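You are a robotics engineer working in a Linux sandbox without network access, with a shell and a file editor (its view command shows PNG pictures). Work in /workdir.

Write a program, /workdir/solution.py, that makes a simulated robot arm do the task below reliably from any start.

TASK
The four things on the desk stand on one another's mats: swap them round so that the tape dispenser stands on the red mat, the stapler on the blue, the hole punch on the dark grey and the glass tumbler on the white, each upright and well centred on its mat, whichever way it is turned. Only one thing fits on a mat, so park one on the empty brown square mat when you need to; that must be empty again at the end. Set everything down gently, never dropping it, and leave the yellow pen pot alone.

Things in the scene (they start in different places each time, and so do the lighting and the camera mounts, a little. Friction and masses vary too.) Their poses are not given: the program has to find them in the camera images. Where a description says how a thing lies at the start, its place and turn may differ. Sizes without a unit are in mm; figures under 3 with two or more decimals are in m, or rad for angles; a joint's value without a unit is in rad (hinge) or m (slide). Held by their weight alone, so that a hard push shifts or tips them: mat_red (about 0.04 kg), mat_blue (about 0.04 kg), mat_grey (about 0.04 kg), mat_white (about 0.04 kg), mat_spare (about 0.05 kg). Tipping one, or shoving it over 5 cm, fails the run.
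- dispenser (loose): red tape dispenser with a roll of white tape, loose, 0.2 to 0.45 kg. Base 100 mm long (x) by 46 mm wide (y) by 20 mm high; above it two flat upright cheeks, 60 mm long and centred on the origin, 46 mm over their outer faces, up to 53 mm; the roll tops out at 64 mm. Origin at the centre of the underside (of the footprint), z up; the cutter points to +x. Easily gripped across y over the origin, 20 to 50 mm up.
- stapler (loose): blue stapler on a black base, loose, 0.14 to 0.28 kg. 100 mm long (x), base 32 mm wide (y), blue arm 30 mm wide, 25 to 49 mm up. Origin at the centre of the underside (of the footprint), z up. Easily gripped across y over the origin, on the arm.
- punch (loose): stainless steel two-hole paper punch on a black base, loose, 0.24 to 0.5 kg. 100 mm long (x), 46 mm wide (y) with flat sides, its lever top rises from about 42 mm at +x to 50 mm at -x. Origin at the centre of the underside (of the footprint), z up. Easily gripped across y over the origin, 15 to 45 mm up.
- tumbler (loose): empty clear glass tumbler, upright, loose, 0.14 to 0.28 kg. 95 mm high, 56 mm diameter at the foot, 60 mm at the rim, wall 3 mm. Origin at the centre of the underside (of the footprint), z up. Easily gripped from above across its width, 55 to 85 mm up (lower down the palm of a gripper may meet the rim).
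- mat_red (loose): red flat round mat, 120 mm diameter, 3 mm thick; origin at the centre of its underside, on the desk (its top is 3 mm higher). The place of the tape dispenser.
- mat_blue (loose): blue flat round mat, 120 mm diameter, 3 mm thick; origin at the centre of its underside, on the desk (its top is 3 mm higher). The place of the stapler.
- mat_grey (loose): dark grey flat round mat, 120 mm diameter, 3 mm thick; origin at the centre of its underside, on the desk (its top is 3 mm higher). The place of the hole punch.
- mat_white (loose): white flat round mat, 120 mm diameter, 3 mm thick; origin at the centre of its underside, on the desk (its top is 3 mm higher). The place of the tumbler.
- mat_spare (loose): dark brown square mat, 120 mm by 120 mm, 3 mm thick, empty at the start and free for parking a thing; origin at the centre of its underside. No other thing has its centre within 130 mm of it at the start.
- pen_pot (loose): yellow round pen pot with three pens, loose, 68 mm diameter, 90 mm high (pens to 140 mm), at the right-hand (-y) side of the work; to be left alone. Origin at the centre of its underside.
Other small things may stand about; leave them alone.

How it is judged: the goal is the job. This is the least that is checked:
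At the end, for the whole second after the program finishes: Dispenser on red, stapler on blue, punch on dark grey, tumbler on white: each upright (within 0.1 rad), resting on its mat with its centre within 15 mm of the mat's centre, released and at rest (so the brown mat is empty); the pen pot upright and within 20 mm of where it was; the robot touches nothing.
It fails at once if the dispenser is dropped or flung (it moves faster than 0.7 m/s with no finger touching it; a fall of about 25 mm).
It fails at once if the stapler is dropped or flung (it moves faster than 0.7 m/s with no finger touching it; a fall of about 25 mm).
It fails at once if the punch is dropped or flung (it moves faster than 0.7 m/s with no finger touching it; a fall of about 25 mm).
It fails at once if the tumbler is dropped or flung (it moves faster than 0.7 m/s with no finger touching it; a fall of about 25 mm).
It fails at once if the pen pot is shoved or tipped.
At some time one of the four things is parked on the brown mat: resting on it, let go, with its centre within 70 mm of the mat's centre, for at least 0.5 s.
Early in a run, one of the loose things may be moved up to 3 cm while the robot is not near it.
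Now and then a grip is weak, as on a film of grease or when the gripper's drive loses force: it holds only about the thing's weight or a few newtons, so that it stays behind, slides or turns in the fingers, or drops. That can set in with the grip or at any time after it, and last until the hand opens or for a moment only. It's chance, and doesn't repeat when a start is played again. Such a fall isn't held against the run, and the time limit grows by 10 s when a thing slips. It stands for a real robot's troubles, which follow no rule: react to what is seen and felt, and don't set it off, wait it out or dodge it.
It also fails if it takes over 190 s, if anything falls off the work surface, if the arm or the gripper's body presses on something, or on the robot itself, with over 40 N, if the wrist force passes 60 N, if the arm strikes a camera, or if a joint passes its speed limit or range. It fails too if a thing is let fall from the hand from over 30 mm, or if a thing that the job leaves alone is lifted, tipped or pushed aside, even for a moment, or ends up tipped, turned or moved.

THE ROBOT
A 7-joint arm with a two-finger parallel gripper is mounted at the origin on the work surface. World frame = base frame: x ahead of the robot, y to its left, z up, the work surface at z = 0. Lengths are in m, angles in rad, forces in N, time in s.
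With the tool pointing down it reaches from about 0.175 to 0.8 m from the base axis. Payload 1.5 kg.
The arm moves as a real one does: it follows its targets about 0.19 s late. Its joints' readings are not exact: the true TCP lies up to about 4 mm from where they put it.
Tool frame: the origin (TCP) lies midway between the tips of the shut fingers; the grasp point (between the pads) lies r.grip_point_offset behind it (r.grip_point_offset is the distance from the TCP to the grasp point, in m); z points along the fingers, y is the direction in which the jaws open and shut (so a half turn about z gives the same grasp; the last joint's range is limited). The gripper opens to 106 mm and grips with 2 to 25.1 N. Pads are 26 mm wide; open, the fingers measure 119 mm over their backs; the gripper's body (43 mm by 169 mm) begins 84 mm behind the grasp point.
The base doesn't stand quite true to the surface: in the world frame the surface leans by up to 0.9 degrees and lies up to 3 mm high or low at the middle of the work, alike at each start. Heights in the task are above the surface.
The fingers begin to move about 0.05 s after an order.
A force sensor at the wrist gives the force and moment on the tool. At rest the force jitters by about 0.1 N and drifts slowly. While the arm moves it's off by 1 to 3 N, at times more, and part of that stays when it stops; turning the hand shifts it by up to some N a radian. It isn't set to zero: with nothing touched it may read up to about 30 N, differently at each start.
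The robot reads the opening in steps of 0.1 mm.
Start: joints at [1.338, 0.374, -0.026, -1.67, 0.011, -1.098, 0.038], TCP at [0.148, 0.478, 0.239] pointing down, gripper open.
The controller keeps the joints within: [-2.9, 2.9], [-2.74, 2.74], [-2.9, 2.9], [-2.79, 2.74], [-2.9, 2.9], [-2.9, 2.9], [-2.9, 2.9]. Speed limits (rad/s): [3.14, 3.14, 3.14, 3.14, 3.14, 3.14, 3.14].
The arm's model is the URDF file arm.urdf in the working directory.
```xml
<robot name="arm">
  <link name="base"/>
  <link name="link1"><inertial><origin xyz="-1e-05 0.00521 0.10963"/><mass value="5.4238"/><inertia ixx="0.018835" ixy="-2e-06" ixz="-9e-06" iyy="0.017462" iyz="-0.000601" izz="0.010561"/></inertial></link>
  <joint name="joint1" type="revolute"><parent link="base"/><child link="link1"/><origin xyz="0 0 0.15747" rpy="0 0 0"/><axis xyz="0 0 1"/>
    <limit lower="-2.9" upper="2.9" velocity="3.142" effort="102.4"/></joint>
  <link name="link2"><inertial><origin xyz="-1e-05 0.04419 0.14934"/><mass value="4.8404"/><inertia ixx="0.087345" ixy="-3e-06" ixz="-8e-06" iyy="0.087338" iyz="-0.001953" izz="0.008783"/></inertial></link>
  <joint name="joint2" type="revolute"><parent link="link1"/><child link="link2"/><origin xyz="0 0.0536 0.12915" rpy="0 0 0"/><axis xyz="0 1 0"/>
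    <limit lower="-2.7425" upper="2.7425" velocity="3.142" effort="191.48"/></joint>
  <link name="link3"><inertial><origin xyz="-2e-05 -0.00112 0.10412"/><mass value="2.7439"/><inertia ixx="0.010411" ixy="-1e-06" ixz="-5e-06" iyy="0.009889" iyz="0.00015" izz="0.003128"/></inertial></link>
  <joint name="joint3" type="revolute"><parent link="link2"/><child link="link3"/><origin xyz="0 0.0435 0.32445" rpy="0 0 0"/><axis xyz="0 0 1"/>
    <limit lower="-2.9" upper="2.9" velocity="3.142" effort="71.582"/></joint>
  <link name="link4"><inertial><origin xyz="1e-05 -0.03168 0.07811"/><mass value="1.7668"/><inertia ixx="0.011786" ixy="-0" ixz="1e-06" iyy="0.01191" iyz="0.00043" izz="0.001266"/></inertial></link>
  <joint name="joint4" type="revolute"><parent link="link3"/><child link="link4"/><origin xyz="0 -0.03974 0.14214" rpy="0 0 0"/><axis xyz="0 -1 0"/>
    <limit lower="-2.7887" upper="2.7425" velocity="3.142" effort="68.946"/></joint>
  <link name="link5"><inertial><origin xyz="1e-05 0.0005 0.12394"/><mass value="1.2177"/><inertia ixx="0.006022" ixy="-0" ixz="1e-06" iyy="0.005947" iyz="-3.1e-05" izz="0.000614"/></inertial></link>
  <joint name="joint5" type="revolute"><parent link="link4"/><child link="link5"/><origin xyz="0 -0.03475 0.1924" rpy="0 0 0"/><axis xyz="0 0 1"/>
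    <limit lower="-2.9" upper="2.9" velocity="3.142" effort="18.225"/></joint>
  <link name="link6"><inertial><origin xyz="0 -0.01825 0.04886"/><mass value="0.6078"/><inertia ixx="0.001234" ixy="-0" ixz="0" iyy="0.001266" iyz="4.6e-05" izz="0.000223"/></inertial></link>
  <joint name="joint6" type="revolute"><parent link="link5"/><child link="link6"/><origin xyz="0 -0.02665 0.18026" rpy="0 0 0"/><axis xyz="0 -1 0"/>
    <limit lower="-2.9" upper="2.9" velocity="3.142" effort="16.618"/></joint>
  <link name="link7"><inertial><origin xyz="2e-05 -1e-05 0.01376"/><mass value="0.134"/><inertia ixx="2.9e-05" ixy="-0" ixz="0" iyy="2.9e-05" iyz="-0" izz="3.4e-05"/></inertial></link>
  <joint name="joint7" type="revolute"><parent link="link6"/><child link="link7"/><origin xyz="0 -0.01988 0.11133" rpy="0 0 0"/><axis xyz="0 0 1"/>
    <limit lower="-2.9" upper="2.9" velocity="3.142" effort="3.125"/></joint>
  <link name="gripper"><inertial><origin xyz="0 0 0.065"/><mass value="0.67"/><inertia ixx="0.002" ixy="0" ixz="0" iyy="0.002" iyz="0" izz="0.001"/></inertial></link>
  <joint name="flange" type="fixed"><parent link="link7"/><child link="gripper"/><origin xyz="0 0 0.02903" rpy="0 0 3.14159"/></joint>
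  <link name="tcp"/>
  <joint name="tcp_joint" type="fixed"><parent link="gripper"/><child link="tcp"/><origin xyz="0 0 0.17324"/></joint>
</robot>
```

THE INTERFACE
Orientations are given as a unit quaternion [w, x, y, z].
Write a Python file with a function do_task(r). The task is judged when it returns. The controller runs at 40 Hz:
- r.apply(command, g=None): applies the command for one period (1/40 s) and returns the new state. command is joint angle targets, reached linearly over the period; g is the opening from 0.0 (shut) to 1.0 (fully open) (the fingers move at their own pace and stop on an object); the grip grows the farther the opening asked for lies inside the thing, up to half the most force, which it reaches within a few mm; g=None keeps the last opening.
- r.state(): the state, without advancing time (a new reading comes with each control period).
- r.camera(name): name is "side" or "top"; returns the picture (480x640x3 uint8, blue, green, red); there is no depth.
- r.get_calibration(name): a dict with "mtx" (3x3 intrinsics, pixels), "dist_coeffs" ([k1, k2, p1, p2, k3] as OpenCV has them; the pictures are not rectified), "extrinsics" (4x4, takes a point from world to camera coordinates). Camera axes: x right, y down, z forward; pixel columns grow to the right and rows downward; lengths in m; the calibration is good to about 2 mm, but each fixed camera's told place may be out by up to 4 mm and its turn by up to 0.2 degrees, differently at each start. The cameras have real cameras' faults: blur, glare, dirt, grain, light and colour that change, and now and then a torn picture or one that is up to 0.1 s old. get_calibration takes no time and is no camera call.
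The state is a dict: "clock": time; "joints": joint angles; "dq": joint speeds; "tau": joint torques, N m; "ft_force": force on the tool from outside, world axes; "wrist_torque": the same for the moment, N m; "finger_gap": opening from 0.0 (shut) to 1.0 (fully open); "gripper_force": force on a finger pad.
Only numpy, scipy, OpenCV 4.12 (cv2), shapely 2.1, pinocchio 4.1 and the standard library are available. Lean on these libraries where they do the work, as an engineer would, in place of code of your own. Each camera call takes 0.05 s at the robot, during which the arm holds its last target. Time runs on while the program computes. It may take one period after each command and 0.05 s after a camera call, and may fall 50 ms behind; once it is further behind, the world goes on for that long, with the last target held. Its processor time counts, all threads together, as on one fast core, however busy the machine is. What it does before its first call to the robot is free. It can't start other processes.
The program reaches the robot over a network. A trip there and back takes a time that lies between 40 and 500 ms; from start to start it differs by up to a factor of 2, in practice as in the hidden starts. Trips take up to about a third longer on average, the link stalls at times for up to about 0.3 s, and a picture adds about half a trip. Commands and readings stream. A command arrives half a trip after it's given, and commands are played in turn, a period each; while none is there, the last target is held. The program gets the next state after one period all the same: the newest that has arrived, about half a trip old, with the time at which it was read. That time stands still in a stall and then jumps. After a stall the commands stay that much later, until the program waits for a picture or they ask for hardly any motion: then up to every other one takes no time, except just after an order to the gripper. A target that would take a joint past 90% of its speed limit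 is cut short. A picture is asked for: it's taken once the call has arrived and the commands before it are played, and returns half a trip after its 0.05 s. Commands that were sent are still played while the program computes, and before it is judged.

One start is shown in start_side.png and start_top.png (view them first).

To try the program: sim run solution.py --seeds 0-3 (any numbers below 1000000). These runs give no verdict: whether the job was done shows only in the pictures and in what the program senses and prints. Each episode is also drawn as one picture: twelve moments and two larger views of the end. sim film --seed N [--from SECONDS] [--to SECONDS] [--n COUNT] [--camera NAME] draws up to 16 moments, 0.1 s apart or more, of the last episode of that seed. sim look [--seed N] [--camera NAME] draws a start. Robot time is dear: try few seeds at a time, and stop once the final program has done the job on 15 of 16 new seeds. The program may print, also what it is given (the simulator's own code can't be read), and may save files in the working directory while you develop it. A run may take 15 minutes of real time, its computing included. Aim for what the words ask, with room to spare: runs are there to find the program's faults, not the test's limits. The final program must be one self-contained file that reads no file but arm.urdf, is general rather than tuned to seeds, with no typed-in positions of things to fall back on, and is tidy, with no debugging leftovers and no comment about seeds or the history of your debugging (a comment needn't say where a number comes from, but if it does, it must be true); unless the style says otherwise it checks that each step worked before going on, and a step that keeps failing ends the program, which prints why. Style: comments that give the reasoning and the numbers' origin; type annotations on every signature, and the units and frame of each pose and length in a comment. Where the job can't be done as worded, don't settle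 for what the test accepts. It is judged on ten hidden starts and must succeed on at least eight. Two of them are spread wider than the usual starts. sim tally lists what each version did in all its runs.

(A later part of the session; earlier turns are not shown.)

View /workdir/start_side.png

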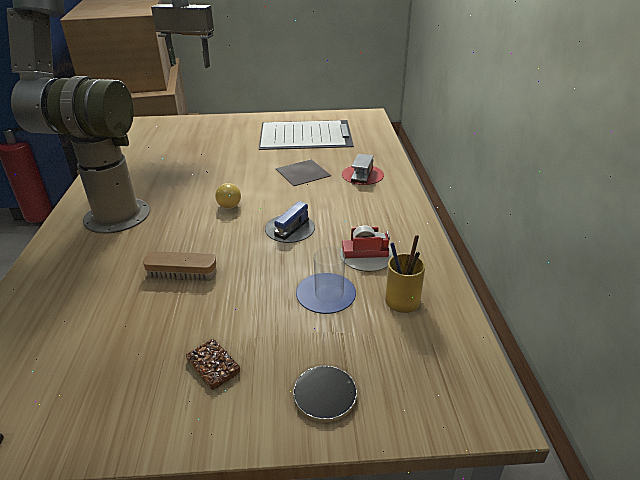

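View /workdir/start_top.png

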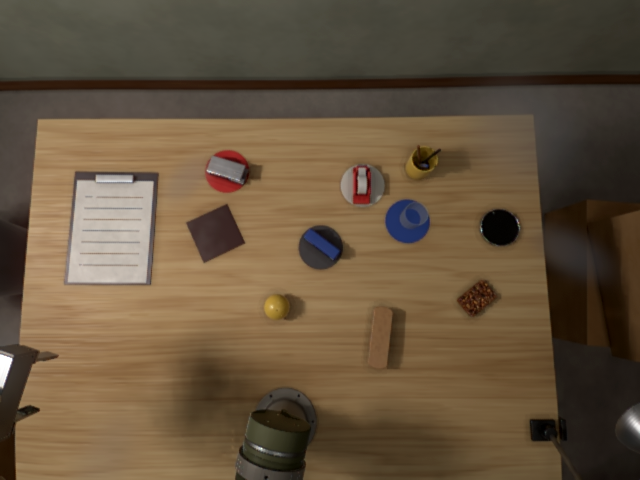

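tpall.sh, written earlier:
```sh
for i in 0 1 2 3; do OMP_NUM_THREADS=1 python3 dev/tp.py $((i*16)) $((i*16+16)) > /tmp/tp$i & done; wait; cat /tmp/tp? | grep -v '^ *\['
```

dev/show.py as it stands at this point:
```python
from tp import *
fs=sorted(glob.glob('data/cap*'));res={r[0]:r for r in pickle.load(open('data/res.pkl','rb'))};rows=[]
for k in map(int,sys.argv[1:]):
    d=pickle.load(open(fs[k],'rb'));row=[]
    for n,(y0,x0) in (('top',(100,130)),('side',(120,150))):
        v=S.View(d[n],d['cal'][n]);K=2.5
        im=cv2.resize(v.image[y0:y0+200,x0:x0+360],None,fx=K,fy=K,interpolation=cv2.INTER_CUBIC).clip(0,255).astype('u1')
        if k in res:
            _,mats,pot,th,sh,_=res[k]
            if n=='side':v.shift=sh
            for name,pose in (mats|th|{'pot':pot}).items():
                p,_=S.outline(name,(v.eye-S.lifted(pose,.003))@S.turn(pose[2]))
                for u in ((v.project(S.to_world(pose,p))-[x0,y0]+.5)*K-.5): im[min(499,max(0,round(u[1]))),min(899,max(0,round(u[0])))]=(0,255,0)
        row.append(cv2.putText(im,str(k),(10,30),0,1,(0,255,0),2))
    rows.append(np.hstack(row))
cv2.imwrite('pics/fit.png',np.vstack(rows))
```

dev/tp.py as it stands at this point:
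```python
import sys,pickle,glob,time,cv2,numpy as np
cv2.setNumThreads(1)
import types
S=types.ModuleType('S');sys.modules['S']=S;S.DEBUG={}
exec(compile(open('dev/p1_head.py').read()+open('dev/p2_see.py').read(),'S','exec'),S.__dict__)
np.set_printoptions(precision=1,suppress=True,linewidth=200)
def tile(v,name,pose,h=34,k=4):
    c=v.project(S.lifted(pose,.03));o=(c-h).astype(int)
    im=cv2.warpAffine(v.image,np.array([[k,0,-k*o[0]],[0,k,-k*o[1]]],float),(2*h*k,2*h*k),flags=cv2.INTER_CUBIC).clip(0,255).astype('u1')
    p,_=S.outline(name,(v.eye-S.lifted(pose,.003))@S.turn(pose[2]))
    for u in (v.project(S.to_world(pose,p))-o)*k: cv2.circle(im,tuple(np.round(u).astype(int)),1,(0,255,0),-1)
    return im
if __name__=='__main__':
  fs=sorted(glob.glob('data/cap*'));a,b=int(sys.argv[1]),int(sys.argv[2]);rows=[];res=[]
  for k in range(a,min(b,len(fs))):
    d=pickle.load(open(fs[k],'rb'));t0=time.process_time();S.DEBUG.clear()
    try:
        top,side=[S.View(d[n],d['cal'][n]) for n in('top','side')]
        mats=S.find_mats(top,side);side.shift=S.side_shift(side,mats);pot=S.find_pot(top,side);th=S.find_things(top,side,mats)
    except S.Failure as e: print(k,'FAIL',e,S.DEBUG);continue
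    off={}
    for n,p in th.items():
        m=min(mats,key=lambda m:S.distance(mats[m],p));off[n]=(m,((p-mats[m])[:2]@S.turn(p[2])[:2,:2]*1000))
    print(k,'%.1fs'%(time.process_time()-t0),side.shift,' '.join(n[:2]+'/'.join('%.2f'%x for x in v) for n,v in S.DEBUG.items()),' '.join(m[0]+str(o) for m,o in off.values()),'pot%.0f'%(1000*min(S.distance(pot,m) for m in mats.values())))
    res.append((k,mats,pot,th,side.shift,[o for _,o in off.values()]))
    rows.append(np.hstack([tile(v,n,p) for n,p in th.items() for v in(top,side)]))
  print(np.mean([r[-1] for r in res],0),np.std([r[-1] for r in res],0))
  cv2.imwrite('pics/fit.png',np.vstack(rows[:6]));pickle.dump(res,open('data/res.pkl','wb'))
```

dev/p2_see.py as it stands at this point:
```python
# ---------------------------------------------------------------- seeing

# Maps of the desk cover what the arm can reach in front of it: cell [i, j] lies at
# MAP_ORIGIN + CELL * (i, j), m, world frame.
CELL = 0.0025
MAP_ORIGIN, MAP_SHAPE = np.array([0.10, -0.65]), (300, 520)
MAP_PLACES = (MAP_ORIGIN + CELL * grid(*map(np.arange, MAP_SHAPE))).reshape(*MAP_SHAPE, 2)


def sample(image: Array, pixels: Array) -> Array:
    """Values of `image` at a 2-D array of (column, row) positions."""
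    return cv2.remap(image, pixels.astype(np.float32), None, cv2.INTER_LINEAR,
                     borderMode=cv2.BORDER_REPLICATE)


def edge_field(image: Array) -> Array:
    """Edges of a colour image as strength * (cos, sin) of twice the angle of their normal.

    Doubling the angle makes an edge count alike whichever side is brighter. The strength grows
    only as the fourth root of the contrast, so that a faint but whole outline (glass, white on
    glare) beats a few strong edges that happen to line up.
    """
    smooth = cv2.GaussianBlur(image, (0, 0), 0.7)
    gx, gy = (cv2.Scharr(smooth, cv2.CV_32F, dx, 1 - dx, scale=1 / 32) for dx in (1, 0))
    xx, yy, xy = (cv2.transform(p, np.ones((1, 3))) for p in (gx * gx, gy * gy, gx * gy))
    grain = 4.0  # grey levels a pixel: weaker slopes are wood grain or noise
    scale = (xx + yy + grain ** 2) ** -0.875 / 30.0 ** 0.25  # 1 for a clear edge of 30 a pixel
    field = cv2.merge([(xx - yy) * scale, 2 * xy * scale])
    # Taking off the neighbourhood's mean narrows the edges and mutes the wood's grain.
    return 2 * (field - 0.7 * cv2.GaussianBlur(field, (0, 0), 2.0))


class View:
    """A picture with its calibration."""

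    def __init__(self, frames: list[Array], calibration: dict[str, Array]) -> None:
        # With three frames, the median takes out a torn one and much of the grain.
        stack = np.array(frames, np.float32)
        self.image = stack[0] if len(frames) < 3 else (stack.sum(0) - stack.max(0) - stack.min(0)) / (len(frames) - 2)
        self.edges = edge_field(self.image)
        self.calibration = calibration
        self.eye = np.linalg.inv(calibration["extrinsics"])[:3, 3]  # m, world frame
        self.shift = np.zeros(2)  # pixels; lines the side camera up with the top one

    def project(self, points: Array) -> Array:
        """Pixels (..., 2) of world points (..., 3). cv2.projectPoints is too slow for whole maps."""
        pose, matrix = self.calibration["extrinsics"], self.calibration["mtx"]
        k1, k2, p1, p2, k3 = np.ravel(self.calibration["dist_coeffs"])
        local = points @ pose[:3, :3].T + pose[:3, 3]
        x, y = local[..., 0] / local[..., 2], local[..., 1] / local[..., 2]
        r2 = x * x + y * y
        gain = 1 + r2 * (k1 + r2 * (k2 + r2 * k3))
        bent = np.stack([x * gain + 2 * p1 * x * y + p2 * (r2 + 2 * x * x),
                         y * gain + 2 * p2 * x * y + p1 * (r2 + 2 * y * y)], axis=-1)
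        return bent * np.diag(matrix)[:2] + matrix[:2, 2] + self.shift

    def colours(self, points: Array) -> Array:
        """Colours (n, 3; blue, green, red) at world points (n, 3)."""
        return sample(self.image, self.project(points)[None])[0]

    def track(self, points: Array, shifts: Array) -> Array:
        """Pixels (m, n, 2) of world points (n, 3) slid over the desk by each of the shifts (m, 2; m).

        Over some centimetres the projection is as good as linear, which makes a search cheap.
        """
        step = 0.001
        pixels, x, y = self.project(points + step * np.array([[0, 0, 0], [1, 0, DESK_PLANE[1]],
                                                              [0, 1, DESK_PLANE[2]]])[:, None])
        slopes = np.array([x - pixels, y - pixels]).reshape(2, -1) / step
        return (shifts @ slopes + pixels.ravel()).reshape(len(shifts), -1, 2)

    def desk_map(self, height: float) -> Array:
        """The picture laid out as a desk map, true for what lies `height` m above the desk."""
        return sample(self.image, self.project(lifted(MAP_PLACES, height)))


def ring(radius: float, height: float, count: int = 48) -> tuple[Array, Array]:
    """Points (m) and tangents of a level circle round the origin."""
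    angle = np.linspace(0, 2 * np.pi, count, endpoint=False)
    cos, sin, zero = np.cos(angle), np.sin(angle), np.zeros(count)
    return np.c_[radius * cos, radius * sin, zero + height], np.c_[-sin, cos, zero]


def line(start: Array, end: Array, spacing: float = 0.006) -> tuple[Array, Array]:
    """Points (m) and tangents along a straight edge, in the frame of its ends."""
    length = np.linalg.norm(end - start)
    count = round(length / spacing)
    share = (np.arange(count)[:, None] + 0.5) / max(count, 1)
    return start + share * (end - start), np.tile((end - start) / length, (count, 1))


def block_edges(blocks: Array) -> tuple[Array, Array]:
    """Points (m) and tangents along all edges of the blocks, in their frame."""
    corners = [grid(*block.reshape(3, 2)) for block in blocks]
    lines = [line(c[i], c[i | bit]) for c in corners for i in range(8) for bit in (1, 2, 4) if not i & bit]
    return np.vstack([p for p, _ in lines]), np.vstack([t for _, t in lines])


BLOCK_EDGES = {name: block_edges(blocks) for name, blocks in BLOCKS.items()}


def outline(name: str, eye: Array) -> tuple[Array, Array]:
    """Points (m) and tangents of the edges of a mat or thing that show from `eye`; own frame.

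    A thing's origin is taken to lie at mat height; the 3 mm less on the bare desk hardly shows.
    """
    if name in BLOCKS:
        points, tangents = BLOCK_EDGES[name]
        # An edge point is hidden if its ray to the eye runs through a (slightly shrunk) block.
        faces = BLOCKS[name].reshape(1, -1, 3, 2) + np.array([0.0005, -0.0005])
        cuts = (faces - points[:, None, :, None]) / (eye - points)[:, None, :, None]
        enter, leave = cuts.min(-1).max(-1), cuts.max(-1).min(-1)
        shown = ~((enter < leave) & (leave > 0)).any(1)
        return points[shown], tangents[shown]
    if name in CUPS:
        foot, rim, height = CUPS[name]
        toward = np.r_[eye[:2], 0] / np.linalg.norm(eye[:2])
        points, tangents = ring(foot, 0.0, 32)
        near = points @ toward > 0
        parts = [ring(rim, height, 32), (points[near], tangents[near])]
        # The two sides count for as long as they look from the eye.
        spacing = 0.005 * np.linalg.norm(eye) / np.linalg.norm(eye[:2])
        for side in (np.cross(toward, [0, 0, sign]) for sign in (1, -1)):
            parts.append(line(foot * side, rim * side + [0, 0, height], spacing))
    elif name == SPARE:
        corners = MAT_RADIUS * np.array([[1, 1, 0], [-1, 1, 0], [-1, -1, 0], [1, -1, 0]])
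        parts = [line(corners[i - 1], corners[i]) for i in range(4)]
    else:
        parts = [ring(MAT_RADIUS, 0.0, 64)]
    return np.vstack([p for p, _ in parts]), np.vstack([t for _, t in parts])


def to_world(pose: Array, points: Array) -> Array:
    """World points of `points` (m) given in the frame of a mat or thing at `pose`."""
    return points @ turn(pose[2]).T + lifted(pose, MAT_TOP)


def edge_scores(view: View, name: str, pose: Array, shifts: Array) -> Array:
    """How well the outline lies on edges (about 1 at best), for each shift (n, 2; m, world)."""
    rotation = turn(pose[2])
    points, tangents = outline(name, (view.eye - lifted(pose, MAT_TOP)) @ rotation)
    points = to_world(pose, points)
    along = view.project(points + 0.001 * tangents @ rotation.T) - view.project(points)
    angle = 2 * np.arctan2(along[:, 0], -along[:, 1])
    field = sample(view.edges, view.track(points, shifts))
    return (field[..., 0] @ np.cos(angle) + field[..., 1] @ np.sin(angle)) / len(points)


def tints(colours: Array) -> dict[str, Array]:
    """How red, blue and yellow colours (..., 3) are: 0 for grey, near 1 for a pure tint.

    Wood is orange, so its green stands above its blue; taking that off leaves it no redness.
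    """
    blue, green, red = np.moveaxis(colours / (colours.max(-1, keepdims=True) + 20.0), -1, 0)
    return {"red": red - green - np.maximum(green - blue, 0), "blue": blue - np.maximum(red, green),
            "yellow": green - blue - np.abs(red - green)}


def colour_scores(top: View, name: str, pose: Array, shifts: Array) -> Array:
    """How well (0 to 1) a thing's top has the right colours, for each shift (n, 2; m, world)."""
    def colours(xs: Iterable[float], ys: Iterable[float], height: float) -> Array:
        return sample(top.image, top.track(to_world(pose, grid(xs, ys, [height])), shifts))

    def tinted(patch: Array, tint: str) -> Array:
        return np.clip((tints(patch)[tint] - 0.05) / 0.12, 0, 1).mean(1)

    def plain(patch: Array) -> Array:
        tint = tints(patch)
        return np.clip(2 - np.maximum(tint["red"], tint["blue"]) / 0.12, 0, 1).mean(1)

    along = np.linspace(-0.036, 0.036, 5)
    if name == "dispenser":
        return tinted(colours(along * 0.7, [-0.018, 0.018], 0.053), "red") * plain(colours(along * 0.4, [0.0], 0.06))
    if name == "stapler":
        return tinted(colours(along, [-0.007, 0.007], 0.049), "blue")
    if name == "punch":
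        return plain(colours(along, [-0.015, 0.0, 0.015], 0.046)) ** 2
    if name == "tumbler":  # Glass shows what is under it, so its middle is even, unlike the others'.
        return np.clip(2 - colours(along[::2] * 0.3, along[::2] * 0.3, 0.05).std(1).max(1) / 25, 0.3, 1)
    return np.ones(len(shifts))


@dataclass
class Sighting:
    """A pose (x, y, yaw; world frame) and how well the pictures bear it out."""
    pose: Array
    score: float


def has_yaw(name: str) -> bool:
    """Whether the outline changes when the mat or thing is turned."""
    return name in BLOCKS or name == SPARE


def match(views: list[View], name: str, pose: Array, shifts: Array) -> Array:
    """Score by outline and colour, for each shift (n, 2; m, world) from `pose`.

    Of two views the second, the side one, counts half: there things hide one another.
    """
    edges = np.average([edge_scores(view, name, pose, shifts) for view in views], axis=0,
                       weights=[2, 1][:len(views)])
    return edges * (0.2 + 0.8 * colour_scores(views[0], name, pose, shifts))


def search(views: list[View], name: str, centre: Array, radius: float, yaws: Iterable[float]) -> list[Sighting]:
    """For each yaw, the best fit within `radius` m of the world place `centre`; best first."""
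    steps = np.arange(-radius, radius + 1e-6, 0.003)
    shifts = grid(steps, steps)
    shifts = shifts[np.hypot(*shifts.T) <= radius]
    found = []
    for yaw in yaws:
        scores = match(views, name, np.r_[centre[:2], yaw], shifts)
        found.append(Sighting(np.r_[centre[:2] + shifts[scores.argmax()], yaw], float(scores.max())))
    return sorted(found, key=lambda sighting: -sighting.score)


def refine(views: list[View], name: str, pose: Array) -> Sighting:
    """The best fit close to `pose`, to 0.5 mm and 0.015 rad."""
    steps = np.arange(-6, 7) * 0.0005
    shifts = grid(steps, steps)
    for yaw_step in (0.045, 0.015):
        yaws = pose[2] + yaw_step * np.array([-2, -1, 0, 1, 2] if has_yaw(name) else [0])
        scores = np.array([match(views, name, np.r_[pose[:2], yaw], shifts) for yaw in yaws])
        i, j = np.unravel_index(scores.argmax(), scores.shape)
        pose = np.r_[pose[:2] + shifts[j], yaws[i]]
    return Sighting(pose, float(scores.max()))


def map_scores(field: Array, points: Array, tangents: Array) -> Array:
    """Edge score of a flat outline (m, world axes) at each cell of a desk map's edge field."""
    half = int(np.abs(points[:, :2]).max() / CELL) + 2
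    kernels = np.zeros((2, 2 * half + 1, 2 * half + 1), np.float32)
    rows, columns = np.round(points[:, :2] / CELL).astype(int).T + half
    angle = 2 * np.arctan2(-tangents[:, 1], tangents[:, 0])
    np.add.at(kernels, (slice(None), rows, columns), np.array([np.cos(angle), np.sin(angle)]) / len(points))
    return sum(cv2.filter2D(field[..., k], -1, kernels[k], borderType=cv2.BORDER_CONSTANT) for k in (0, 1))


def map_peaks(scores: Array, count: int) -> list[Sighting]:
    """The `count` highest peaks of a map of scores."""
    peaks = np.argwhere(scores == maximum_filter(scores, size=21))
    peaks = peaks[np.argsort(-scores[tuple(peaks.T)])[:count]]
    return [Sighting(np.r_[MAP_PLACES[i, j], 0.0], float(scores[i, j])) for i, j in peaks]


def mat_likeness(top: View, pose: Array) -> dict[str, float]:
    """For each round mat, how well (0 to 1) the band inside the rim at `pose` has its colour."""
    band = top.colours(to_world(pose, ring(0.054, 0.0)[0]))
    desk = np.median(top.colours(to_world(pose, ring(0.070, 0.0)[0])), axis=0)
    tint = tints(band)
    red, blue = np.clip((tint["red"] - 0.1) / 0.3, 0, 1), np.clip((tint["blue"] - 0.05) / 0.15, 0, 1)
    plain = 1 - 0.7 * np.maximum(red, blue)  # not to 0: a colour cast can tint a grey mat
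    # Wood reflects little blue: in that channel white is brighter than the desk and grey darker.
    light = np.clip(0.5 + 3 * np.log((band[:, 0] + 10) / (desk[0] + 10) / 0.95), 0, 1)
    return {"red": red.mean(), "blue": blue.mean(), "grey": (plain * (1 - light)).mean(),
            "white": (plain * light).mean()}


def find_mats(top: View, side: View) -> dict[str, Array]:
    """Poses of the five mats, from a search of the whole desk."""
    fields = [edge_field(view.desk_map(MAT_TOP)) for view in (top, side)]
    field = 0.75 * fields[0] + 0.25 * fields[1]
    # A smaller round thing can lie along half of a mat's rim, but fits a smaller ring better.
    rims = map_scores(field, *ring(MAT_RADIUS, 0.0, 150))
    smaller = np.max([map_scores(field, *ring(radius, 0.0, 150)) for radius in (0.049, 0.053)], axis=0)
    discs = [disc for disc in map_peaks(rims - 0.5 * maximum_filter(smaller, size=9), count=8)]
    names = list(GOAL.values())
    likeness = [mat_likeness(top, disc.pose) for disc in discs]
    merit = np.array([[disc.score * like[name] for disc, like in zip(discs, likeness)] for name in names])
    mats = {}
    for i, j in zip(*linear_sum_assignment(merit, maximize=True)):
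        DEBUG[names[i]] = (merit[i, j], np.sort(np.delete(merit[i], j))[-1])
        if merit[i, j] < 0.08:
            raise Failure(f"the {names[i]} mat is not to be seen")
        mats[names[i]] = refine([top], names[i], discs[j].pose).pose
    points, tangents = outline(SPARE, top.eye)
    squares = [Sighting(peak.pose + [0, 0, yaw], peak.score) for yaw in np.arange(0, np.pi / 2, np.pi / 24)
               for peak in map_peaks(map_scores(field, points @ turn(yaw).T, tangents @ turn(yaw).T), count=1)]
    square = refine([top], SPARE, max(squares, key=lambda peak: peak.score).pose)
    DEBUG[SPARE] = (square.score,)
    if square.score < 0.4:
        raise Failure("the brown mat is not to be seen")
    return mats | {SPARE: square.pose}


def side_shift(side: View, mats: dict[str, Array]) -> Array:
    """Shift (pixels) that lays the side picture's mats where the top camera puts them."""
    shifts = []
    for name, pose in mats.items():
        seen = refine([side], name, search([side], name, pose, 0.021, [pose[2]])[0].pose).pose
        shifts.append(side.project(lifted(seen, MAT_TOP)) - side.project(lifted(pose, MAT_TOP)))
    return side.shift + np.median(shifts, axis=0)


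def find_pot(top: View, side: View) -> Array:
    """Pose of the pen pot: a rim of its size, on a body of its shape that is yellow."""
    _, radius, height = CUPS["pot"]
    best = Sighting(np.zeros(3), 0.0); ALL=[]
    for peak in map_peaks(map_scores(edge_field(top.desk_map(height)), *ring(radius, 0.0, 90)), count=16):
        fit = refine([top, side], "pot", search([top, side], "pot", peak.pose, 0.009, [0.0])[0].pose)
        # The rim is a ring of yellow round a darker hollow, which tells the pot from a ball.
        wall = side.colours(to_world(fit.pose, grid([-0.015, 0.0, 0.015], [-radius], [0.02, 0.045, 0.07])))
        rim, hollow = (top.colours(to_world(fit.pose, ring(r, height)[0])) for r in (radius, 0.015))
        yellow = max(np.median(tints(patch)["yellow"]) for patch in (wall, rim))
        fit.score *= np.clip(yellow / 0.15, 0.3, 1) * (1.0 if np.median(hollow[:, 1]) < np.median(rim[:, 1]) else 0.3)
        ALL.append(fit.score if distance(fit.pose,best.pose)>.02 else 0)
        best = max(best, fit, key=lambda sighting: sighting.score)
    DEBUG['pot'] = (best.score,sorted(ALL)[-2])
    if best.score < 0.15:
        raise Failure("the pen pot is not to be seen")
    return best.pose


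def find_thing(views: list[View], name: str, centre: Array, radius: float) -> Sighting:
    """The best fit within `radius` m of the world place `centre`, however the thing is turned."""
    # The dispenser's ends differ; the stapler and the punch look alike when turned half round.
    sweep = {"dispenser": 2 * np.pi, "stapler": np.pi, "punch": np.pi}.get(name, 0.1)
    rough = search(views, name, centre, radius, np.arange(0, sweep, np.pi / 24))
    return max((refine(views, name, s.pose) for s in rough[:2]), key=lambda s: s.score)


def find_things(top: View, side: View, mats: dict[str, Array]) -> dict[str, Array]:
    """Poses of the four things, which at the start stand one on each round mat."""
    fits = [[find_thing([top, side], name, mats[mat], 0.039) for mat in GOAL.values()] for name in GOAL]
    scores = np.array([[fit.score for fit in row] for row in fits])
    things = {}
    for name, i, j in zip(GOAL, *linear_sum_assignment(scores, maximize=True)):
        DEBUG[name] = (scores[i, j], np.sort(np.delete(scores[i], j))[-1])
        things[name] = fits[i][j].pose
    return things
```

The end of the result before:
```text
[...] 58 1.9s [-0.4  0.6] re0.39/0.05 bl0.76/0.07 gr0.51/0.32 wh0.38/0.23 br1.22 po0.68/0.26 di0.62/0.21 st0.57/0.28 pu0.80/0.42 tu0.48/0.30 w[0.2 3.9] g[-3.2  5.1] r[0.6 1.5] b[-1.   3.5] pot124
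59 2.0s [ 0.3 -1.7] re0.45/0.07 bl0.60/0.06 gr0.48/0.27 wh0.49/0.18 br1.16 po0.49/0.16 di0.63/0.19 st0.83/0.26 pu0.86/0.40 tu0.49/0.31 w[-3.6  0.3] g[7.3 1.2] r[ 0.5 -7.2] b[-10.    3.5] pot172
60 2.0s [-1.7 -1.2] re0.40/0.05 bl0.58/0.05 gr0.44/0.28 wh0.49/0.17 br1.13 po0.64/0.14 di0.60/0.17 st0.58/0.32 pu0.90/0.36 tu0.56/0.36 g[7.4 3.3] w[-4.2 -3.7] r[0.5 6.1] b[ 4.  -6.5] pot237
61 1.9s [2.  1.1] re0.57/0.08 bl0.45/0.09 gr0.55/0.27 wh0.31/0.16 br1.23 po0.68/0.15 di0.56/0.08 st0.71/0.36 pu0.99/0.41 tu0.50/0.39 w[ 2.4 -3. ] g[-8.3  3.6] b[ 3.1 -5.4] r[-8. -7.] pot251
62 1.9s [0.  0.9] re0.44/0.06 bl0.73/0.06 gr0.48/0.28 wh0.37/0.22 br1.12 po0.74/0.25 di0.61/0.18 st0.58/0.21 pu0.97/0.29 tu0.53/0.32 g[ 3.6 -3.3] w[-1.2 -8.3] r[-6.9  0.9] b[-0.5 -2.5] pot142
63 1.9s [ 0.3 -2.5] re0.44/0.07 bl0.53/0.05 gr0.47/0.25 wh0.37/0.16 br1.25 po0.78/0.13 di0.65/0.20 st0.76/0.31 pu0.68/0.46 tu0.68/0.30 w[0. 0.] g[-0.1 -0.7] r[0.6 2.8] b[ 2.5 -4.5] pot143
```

```bash
cd /workdir; cat > /tmp/t.py <<'E'
import sys;sys.path.insert(0,'dev')
from tp import *
fs=sorted(glob.glob('data/cap*'));o=[];rows=[]
for k,f in enumerate(fs):
    d=pickle.load(open(f,'rb'));top,side=[S.View(d[n],d['cal'][n]) for n in('top','side')]
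    F=[S.edge_field(v.desk_map(.003)) for v in(top,side)];r=[]
    for w in(0,.25,.4):
        field=(1-w)*F[0]+w*F[1];rims=S.map_scores(field,*S.ring(.06,0,150))
        sm=np.max([S.map_scores(field,*S.ring(x,0,150)) for x in(.049,.053)],0)
        for a in (0,.5,1):
            sc=rims-a*S.maximum_filter(sm,size=9);pk=np.argwhere(sc==S.maximum_filter(sc,size=61));v=np.sort(sc[tuple(pk.T)])[::-1];r.append((v[3],v[4]))
    o.append(r)
    if k in(8,13,50,35):
        mats=S.find_mats(top,side);side.shift=S.side_shift(side,mats);th=S.find_things(top,side,mats)
        rows.append(np.hstack([tile(v,n,p) for n,p in th.items() for v in(top,side)]))
o=np.array(o);np.set_printoptions(precision=2)
print(o[...,0].min(0),o[...,1].max(0),(o[...,0]/o[...,1]).min(0),sep='\n');cv2.imwrite('pics/fit.png',np.vstack(rows))
E
python3 /tmp/t.py
```

View /workdir/pics/fit.png

```text
[0.5  0.32 0.16 0.46 0.27 0.14 0.47 0.25 0.11]
[0.57 0.42 0.26 0.55 0.36 0.23 0.57 0.38 0.24]
[1.03 1.05 1.   1.04 1.02 1.01 1.02 1.01 1.02]
```

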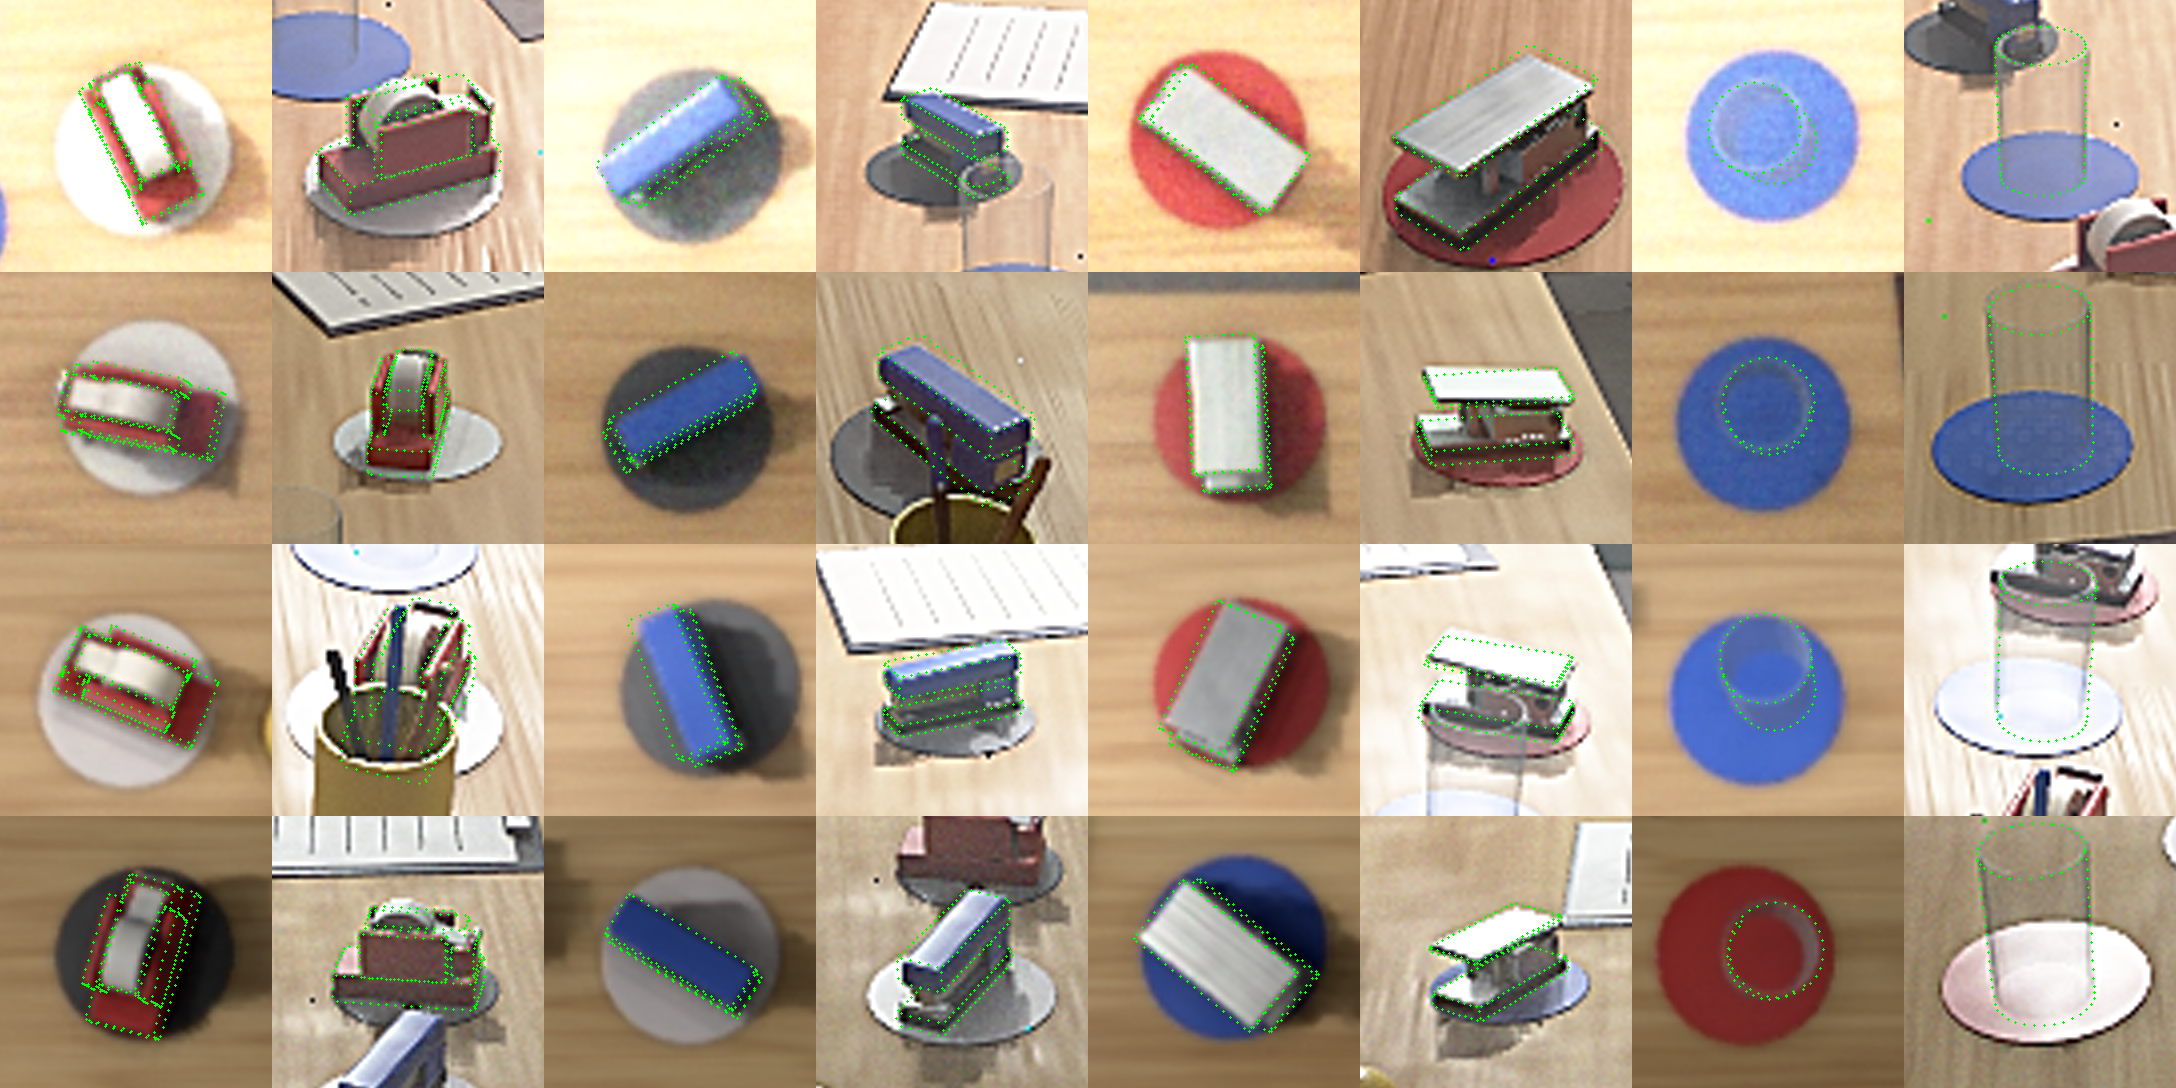

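```bash
cd /workdir; python3 - <<'E'
s=open('dev/p2_see.py').read()
a=s.index('def mat_likeness');b=s.index('def side_shift')
s=s[:a]+'''def rim_score(view: View, pose: Array) -> float:
    """Edge strength along the weaker part of a round mat's rim at `pose`.

    Clutter can line up with a stretch of the rim, but only a mat with nearly all of it.
    """
    return float(np.percentile(edge_strengths(view, "red", pose, np.zeros((1, 2))), 40))


def mat_likeness(top: View, pose: Array) -> list[float]:
    """How much the band inside the rim at `pose` looks red, blue, grey and white."""
    band = top.colours(to_world(pose, ring(0.054, 0.0)[0]))
    desk = top.colours(to_world(pose, ring(0.070, 0.0)[0]))
    tint = tints(band)
    # Wood reflects little blue: in that channel white is brighter than the desk and grey darker.
    light = 0.2 * np.tanh(2 * np.log((np.median(band[:, 0]) + 10) / (np.median(desk[:, 0]) + 10)))
    return [np.median(tint["red"]), np.median(tint["blue"]), -light, light]


def find_mats(top: View, side: View) -> dict[str, Array]:
    """Poses of the five mats, from a search of the whole desk."""
    field = 0.75 * edge_field(top.desk_map(MAT_TOP)) + 0.25 * edge_field(side.desk_map(MAT_TOP))
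    points, tangents = outline(SPARE, top.eye)
    squares = [Sighting(peak.pose + [0, 0, yaw], peak.score) for yaw in np.arange(0, np.pi / 2, np.pi / 24)
               for peak in map_peaks(map_scores(field, points @ turn(yaw).T, tangents @ turn(yaw).T), 1)]
    square = refine([top], SPARE, max(squares, key=lambda peak: peak.score).pose)
    if square.score < 0.5:
        raise Failure("the brown mat is not to be seen")

    discs = []
    for peak in map_peaks(map_scores(field, *ring(MAT_RADIUS, 0.0, 150)), 20):
        pose = refine([top], "red", peak.pose).pose
        # Where glare hides a mat from above, the side camera may still show it.
        aside = refine([side], "red", search([side], "red", pose, 0.012, [0.0])[0].pose).pose
        discs.append(Sighting(pose, rim_score(top, pose) + 0.5 * rim_score(side, aside)))
    poses = [square.pose]; SC=[]
    for disc in sorted(discs, key=lambda disc: -disc.score):
        if disc.score > 0.0 and all(distance(disc.pose, pose) > 1.8 * MAT_RADIUS for pose in poses):
            poses.append(disc.pose); SC.append(disc.score)
    DEBUG['disc']=SC[3:5]
    if len(poses) < 5:
        raise Failure("fewer than four round mats are to be seen")
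    L=np.array([mat_likeness(top, pose) for pose in poses[1:5]]);v=sorted(L[range(4),p].sum() for p in permutations(range(4)));DEBUG['col']=[v[-1]-v[-2]]
    _, order = linear_sum_assignment(np.transpose([mat_likeness(top, pose) for pose in poses[1:5]]), maximize=True)
    return {name: poses[1 + i] for name, i in zip(("red", "blue", "grey", "white"), order)} | {SPARE: square.pose}


'''+s[b:]
s=s.replace('''def edge_scores(view: View, name: str, pose: Array, shifts: Array) -> Array:
    """How well the outline lies on edges (about 1 at best), for each shift (n, 2; m, world)."""''','''def edge_strengths(view: View, name: str, pose: Array, shifts: Array) -> Array:
    """Edge strength (about 1 if clear) along the outline, a row for each shift (n, 2; m, world)."""''')
s=s.replace("    return (field[..., 0] @ np.cos(angle) + field[..., 1] @ np.sin(angle)) / len(points)","    return field[..., 0] * np.cos(angle, dtype=np.float32) + field[..., 1] * np.sin(angle, dtype=np.float32)")
s=s.replace("[edge_scores(view, name, pose, shifts) for view","[edge_strengths(view, name, pose, shifts).mean(1) for view")
s=s.replace('''    lines = [line(c[i], c[i | bit]) for c in corners for i in range(8) for bit in (1, 2, 4) if not i & bit]''','''    # Low edges are often black on dark, so they get fewer points than those of the top.
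    lines = [line(c[i], c[i | bit], 0.005 if c[i, 2] > 0.04 else 0.012)
             for c in corners for i in range(8) for bit in (1, 2, 4) if not i & bit]''')
open('dev/p2_see.py','w').write(s)
E
bash dev/tpall.sh > /tmp/all; cut -c1-210 /tmp/all | awk '{$3="";$4=""; print}' | cut -c1-200
```

```text
0 1.8s   di1.10/0.56 co0.24 po0.74/0.14 di0.54/0.10 st0.77/0.28 pu0.79/0.59 tu0.70/0.32 w[1.7 7.4] g[-3. -0.5] b[ 0.8 -0.8] r[ 1.5 -2. ] pot138
1 1.7s   di1.06/0.63 co0.42 po0.64/0.15 di0.57/0.10 st0.86/0.55 pu0.97/0.46 tu0.61/0.30 g[5.5 3.8] w[-3.3 -0.8] b[4.9 0.4] r[ 5.5 -1. ] pot165
2 1.7s   di1.42/0.56 co0.10 po0.47/0.12 di0.67/0.19 st0.76/0.25 pu1.15/0.32 tu0.61/0.37 g[-4. -0.1] w[0.7 2.4] r[-3.3 -2.4] b[-12.5 0. ] pot210
3 1.7s   di1.27/0.68 co0.51 po0.72/0.14 di0.60/0.09 st0.78/0.41 pu0.77/0.35 tu0.56/0.38 g[ 6.9 -2.1] w[ 0.3 -0.7] b[0.1 0.5] r[1.5 2.5] pot134
4 1.8s   di1.45/0.71 co0.47 po0.67/0.21 di0.62/0.08 st0.79/0.51 pu0.98/0.49 tu0.54/0.48 w[-1.4 4.7] g[-8.1 0.5] b[3.5 0.3] r[10. 6.] pot146
5 1.8s   di1.29/0.67 co0.30 po0.71/0.10 di0.72/0.22 st0.84/0.27 pu0.95/0.45 tu0.62/0.34 g[-4.6 1. ] w[ 5.7 -3.6] r[ 1.5 -5.5] b[1.5 6.5] pot130
6 1.8s   -0.5] di1.25/0.64 co0.48 po0.60/0.17 di0.62/0.19 st0.69/0.33 pu0.81/0.45 tu0.57/0.36 g[-5.1 -0.3] w[-7.9 1.5] r[-0.7 0.7] b[5. 7.] pot205
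7 1.8s   di1.16/0.65 co0.50 po0.68/0.13 di0.75/0.22 st0.80/0.27 pu0.85/0.41 tu0.53/0.34 g[ 0.6 -4.5] w[-0.8 3.4] r[-0.7 2.6] b[0.5 6. ] pot164
8 1.8s   di1.44/0.73 co0.37 po0.65/0.14 di0.64/0.24 st0.60/0.31 pu0.96/0.46 tu0.62/0.34 w[ 0.5 -1.3] g[-5.9 -7.5] r[ 1.3 -0.8] b[-4.5 -1.5] pot237
9 1.8s   di0.81/0.62 co0.37 po0.72/0.12 di0.58/0.21 st0.81/0.53 pu0.91/0.42 tu0.62/0.33 w[1.4 0.6] g[-4. -3.7] b[1.1 0.1] r[1.5 3. ] pot125
10 1.7s   di1.27/0.72 co0.44 po0.70/0.14 di0.61/0.20 st0.83/0.25 pu0.89/0.42 tu0.51/0.34 g[-4.4 5.2] w[-3.8 2.3] r[2.2 1.3] b[-1. 6.] pot250
11 1.7s   -1.2] di1.40/0.72 co0.30 po0.71/0.22 di0.58/0.21 st0.79/0.26 pu1.09/0.47 tu0.44/0.32 g[-0.4 0.2] w[-2.1 -3.3] r[1.3 4. ] b[-5.5 1. ] pot158
12 1.7s   di1.29/0.30 co0.46 po0.68/0.15 di0.57/0.21 st1.00/0.32 pu0.98/0.65 tu0.59/0.39 g[-0. 6.4] w[1.9 4.3] r[ 1.2 -3.6] b[-4.5 5.5] pot191
13 1.7s   di1.24/0.67 co0.40 po0.65/0.13 di0.66/0.25 st0.67/0.40 pu1.00/0.37 tu0.45/0.37 w[-1. 4.9] g[-0. -7.8] r[-0.4 3.5] b[ 7. -3.5] pot184
14 1.8s   di1.34/0.62 co0.43 po0.76/0.12 di0.68/0.22 st0.84/0.24 pu1.00/0.47 tu0.62/0.37 w[-3.8 -3.2] g[-0.5 -0.5] r[8.2 0.3] b[ 5.5 -1.5] pot130
15 1.7s   di1.30/0.64 co0.47 po0.69/0.11 di0.55/0.08 st0.71/0.34 pu1.01/0.42 tu0.58/0.33 w[-0.1 0.7] g[6.6 3.8] b[-1.9 2.2] r[-4.5 -4.5] pot193
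16 1.7s   di1.12/0.71 co0.43 po0.63/0.19 di0.63/0.11 st0.74/0.35 pu0.91/0.48 tu0.65/0.33 w[ 2.2 -0.4] g[-2.5 0.3] b[8.2 0.8] r[-1.5 -6. ] pot140
17 1.7s   di1.38/0.81 co0.50 po0.68/0.35 di0.63/0.09 st0.85/0.35 pu0.67/0.59 tu0.74/0.31 g[1. 0.5] w[-3.7 -3.2] b[-5.4 -4.1] r[ 3. -5.] pot176
18 1.7s   di1.52/0.64 co0.40 po0.60/0.17 di0.66/0.07 st0.83/0.28 pu0.92/0.38 tu0.56/0.37 g[ 5.3 -4.1] w[-1.4 -2.1] b[ 4.8 -2.8] r[-3.5 4.5] pot281
19 1.7s   di1.31/0.60 co0.47 po0.53/0.15 di0.58/0.16 st0.75/0.33 pu0.74/0.61 tu0.60/0.33 w[ 5.9 -1.7] g[-2.2 -2.8] r[3.5 2.2] b[6.5 3. ] pot147
20 1.7s   ] di1.24/0.70 co0.37 po0.71/0.12 di0.73/0.09 st0.75/0.48 pu0.91/0.40 tu0.68/0.37 w[ 2.2 -3.9] g[-1.7 1.9] b[-2.3 -3.2] r[ 1. -6.] pot129
21 1.7s   di1.03/0.33 co0.44 po0.59/0.25 di0.69/0.20 st0.89/0.36 pu0.75/0.51 tu0.68/0.23 w[4. 0.7] g[-3.1 3.9] r[-1.9 1. ] b[7.5 3.5] pot204
22 1.8s   di1.34/0.61 co0.43 po0.67/0.12 di0.59/0.20 st0.75/0.29 pu0.90/0.38 tu0.69/0.32 g[-5.7 -1.4] w[ 2.9 -2.9] r[ 0.9 -0.4] b[ 9.5 -2. ] pot145
23 1.8s   di1.37/0.40 co0.37 po0.69/0.32 di0.57/0.19 st0.77/0.54 pu1.04/0.36 tu0.63/0.38 g[-1.8 1.4] w[ 0.8 -5.4] b[-1.4 -1.5] r[11. 2.5] pot219
24 1.8s   di1.31/0.67 co0.37 po0.72/0.14 di0.55/0.08 st0.69/0.38 pu0.95/0.31 tu0.58/0.33 w[-7.7 3.6] g[2.4 4.5] b[-3.1 -1.7] r[-1.5 -1. ] pot314
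25 1.8s   di0.98/0.39 co0.47 po0.65/0.12 di0.54/0.20 st0.66/0.26 pu0.84/0.51 tu0.55/0.34 w[ 6.1 -7.9] g[ 2.8 -1.1] r[ 5.1 -1.6] b[-9. 0.] pot153
26 1.7s   di1.07/0.64 co0.43 po0.71/0.17 di0.63/0.22 st0.77/0.34 pu0.88/0.47 tu0.52/0.35 g[6.7 0.8] w[-0.2 4.5] r[-1.3 5.7] b[ 7. -7.5] pot267
27 1.7s   -1.2] di1.12/0.87 co0.45 po0.55/0.13 di0.54/0.19 st0.64/0.30 pu0.81/0.38 tu0.58/0.35 w[-6.9 -0.6] g[-1.9 -3. ] r[ 1.2 -6. ] b[7. 9.5] pot125
28 1.7s   di1.14/0.72 co0.35 po0.64/0.12 di0.62/0.17 st0.66/0.29 pu0.99/0.34 tu0.59/0.35 w[ 0.6 -3.6] g[ 4.7 -3. ] r[-0.7 -3.8] b[-6.5 3. ] pot272
29 1.6s   di1.19/0.70 co0.43 po0.57/0.14 di0.54/0.18 st0.75/0.25 pu0.89/0.44 tu0.60/0.28 w[0.5 4.5] g[-5. -3.] r[-5.4 -1.9] b[-2.5 3.5] pot134
30 1.7s   -0.1] di1.19/0.63 co0.46 po0.58/0.15 di0.51/0.08 st0.77/0.44 pu1.04/0.38 tu0.65/0.33 g[-5.5 2.9] w[-2.1 -6.2] b[0.7 2.1] r[-3. -3.5] pot227
31 1.7s   di1.08/0.65 co0.51 po0.75/0.22 di0.65/0.08 st0.76/0.49 pu0.89/0.47 tu0.49/0.37 w[-4.5 1.1] g[0.6 2.9] b[ 2.3 -1. ] r[-2. -5.] pot279
32 1.7s   -0.7] di1.46/0.57 co0.52 po0.75/0.13 di0.59/0.21 st0.83/0.27 pu0.92/0.43 tu0.65/0.40 w[2.6 4.9] g[ 0.4 -3.2] r[ 2.2 -1.2] b[-1.5 -0.5] pot234
33 1.8s   di1.27/0.49 co0.50 po0.65/0.13 di0.57/0.08 st0.70/0.34 pu0.75/0.44 tu0.55/0.29 w[ 1.7 -4.2] g[ 0.8 -5.3] b[ 3.5 -3.7] r[-3. 0.5] pot181
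34 1.8s   di1.02/0.27 co0.34 po0.68/0.13 di0.60/0.19 st0.67/0.24 pu0.92/0.40 tu0.47/0.41 g[-0.5 2.7] w[4.2 5.2] r[-0.8 -3.5] b[-5.5 -6. ] pot158
35 1.7s   di1.19/0.64 co0.41 po0.80/0.10 di0.57/0.19 st0.65/0.33 pu0.71/0.37 tu0.59/0.31 w[-0.8 -7.2] g[0.7 6.8] r[6.9 0.5] b[ 6.5 -12. ] pot131
36 1.8s   di1.34/0.57 co0.41 po0.70/0.14 di0.53/0.09 st0.66/0.41 pu0.88/0.42 tu0.62/0.39 w[-2.2 0.2] g[4.2 5.3] b[-6.4 4.5] r[-2. 2.] pot165
37 1.8s   di1.41/0.58 co0.46 po0.69/0.34 di0.71/0.22 st0.72/0.25 pu0.91/0.41 tu0.61/0.31 g[3.7 6.2] w[6.8 0.8] r[-4.6 0. ] b[-0.5 7. ] pot211
38 1.8s   di1.39/0.64 co0.49 po0.65/0.13 di0.56/0.11 st0.74/0.54 pu0.88/0.46 tu0.58/0.36 g[-0.3 -3.6] w[-1.3 -3.9] b[ 2.3 -3.6] r[-9. 7.] pot263
39 1.7s   di1.17/0.57 co0.21 po0.30/0.09 di0.40/0.21 st0.73/0.28 pu0.91/0.59 tu0.48/0.32 w[-2.7 -3.7] g[-1.6 -5.6] r[-0.2 0.7] b[5.5 1. ] pot228
40 1.8s   -2.1] di1.26/0.58 co0.46 po0.70/0.10 di0.63/0.09 st0.80/0.32 pu0.64/0.52 tu0.61/0.30 w[-2.4 -0.7] g[ 1. -1.] b[-6.8 3.1] r[ 9. -8.5] pot144
41 1.8s   di1.23/0.55 co0.40 po0.67/0.10 di0.56/0.21 st0.86/0.33 pu0.91/0.50 tu0.48/0.29 g[4. 3.7] w[-6.5 -0.8] r[-6.4 -1.5] b[-2.5 -0.5] pot148
42 1.7s   di1.43/0.53 co0.45 po0.68/0.16 di0.65/0.08 st0.83/0.37 pu0.92/0.45 tu0.69/0.36 w[-0.9 -6.1] g[3.1 6.8] b[-0.4 -0.3] r[-6.5 -3. ] pot130
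43 1.7s   ] di1.41/0.45 co0.46 po0.64/0.14 di0.60/0.25 st0.80/0.22 pu0.98/0.46 tu0.54/0.42 g[-2. 9.3] w[-5.1 1.3] r[ 1.3 -4.1] b[11. -6.] pot158
44 1.7s   di1.16/0.78 co0.37 po0.64/0.26 di0.59/0.18 st0.80/0.29 pu0.70/0.38 tu0.55/0.31 g[-3.7 -0.9] w[ 3.1 -6.7] r[1.7 2.3] b[9. 8.5] pot170
45 1.7s   di1.23/0.78 co0.35 po0.61/0.17 di0.64/0.07 st0.79/0.35 pu0.82/0.35 tu0.60/0.33 w[-2.9 -6.7] g[-2.9 4.1] b[ 4.7 -1.7] r[-3. -0.5] pot223
46 1.7s   -1.9] di1.41/0.59 co0.43 po0.65/0.08 di0.67/0.09 st0.76/0.43 pu0.79/0.39 tu0.63/0.37 g[-4.8 3. ] w[-1.3 -4.1] b[ 4.6 -3.4] r[4.5 2.5] pot288
47 1.8s   di1.37/0.46 co0.45 po0.66/0.13 di0.55/0.16 st0.80/0.42 pu0.80/0.41 tu0.53/0.31 g[-2.5 -2. ] w[4.7 0.9] b[7.7 2.4] r[ 0.5 -6. ] pot216
48 1.7s   di1.45/0.75 co0.49 po0.73/0.17 di0.59/0.10 st0.78/0.35 pu0.98/0.41 tu0.64/0.34 w[-5.8 -0.4] g[-0.2 -1.6] b[ 7.9 -0.6] r[ -5.5 -11. ] pot249
49 1.7s   -1.1] di1.43/0.65 co0.46 po0.70/0.13 di0.62/0.19 st0.75/0.30 pu0.86/0.42 tu0.55/0.36 w[6.3 1.2] g[-0.4 6.8] r[4.1 1.8] b[ 0. -11.] pot140
50 1.7s   di1.12/0.62 co0.48 po0.68/0.13 di0.61/0.12 st0.76/0.39 pu0.98/0.36 tu0.54/0.37 g[-4.6 -2.2] w[0.8 4.5] b[-4.8 1.3] r[ -1. -15.5] pot168
51 1.6s   di1.41/0.51 co0.53 po0.64/0.14 di0.65/0.21 st0.78/0.24 pu0.91/0.39 tu0.51/0.35 g[-0.2 -4.5] w[-4.6 -6.8] r[ 0.3 -1.4] b[-8.5 -6. ] pot184
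52 1.6s   -1.1] di1.33/0.66 co0.51 po0.73/0.31 di0.56/0.09 st0.74/0.35 pu0.73/0.45 tu0.69/0.42 w[-0.4 2.5] g[ 3.2 -2. ] b[ 0.3 -2.9] r[-6.5 5.5] pot164
53 1.6s   -1.6] di0.97/0.55 co0.36 po0.73/0.19 di0.58/0.20 st0.71/0.38 pu0.98/0.38 tu0.61/0.30 g[-2.1 6.4] w[ 2.3 -3.9] r[4.1 3.8] b[ 5. -5.5] pot219
54 1.7s   ] di1.30/0.76 co0.35 po0.73/0.17 di0.68/0.16 st0.80/0.28 pu0.71/0.50 tu0.65/0.30 g[-3. 3.3] w[-3.6 -1.5] r[ 0.4 -2.7] b[-10.5 -5. ] pot130
55 1.7s   -0.5] di1.20/0.70 co0.42 po0.63/0.13 di0.57/0.22 st0.81/0.27 pu0.99/0.36 tu0.57/0.31 g[-5.2 -3.9] w[-1.8 -5.4] r[-1.9 0.8] b[ -2.5 -13.5] pot176
56 1.7s   di1.50/0.77 co0.33 po0.66/0.22 di0.62/0.22 st0.88/0.34 pu1.06/0.54 tu0.48/0.33 w[0.2 2.8] g[-8.5 -0.7] r[ 3.7 -5.2] b[10. 8.5] pot249
57 1.7s   di1.03/0.43 co0.44 po0.76/0.20 di0.59/0.17 st0.62/0.21 pu0.66/0.40 tu0.54/0.33 w[0.3 5.1] g[ 3.5 -5.4] r[ 1.3 -7.8] b[ 0.5 -8. ] pot289
58 1.7s   di1.05/0.36 co0.47 po0.68/0.26 di0.60/0.19 st0.68/0.27 pu0.92/0.47 tu0.48/0.30 w[-1.5 3.5] g[-4.1 5.1] r[0.6 2.2] b[-1. 3.5] pot124
59 1.6s   -1.7] di1.18/0.54 co0.43 po0.49/0.16 di0.65/0.20 st0.84/0.26 pu0.91/0.42 tu0.49/0.31 w[-3.6 0.3] g[5.9 1.7] r[ 0.6 -6.5] b[-10. 3.5] pot172
60 1.6s   di1.14/0.46 co0.47 po0.64/0.14 di0.61/0.18 st0.67/0.31 pu0.95/0.38 tu0.56/0.36 g[7.2 2.9] w[-4.8 -3.9] r[0.2 6.5] b[ 4. -6.5] pot237
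61 1.6s   di1.28/0.41 co0.48 po0.68/0.15 di0.60/0.07 st0.79/0.37 pu1.00/0.43 tu0.50/0.39 w[ 1.3 -2.8] g[-7.7 3.7] b[ 3.1 -5.4] r[-8. -7.] pot251
62 1.6s   di1.16/0.51 co0.46 po0.74/0.25 di0.60/0.18 st0.68/0.20 pu1.00/0.31 tu0.53/0.32 g[ 2.5 -3.8] w[-1.5 -8.7] r[-6.7 0.5] b[-0.5 -2.5] pot142
63 1.7s   -2.5] di1.53/0.59 co0.46 po0.78/0.13 di0.71/0.20 st0.77/0.29 pu0.72/0.49 tu0.68/0.30 w[0. 0.] g[ 1.3 -0.9] r[0.3 2.5] b[ 2.5 -4.5] pot143
```

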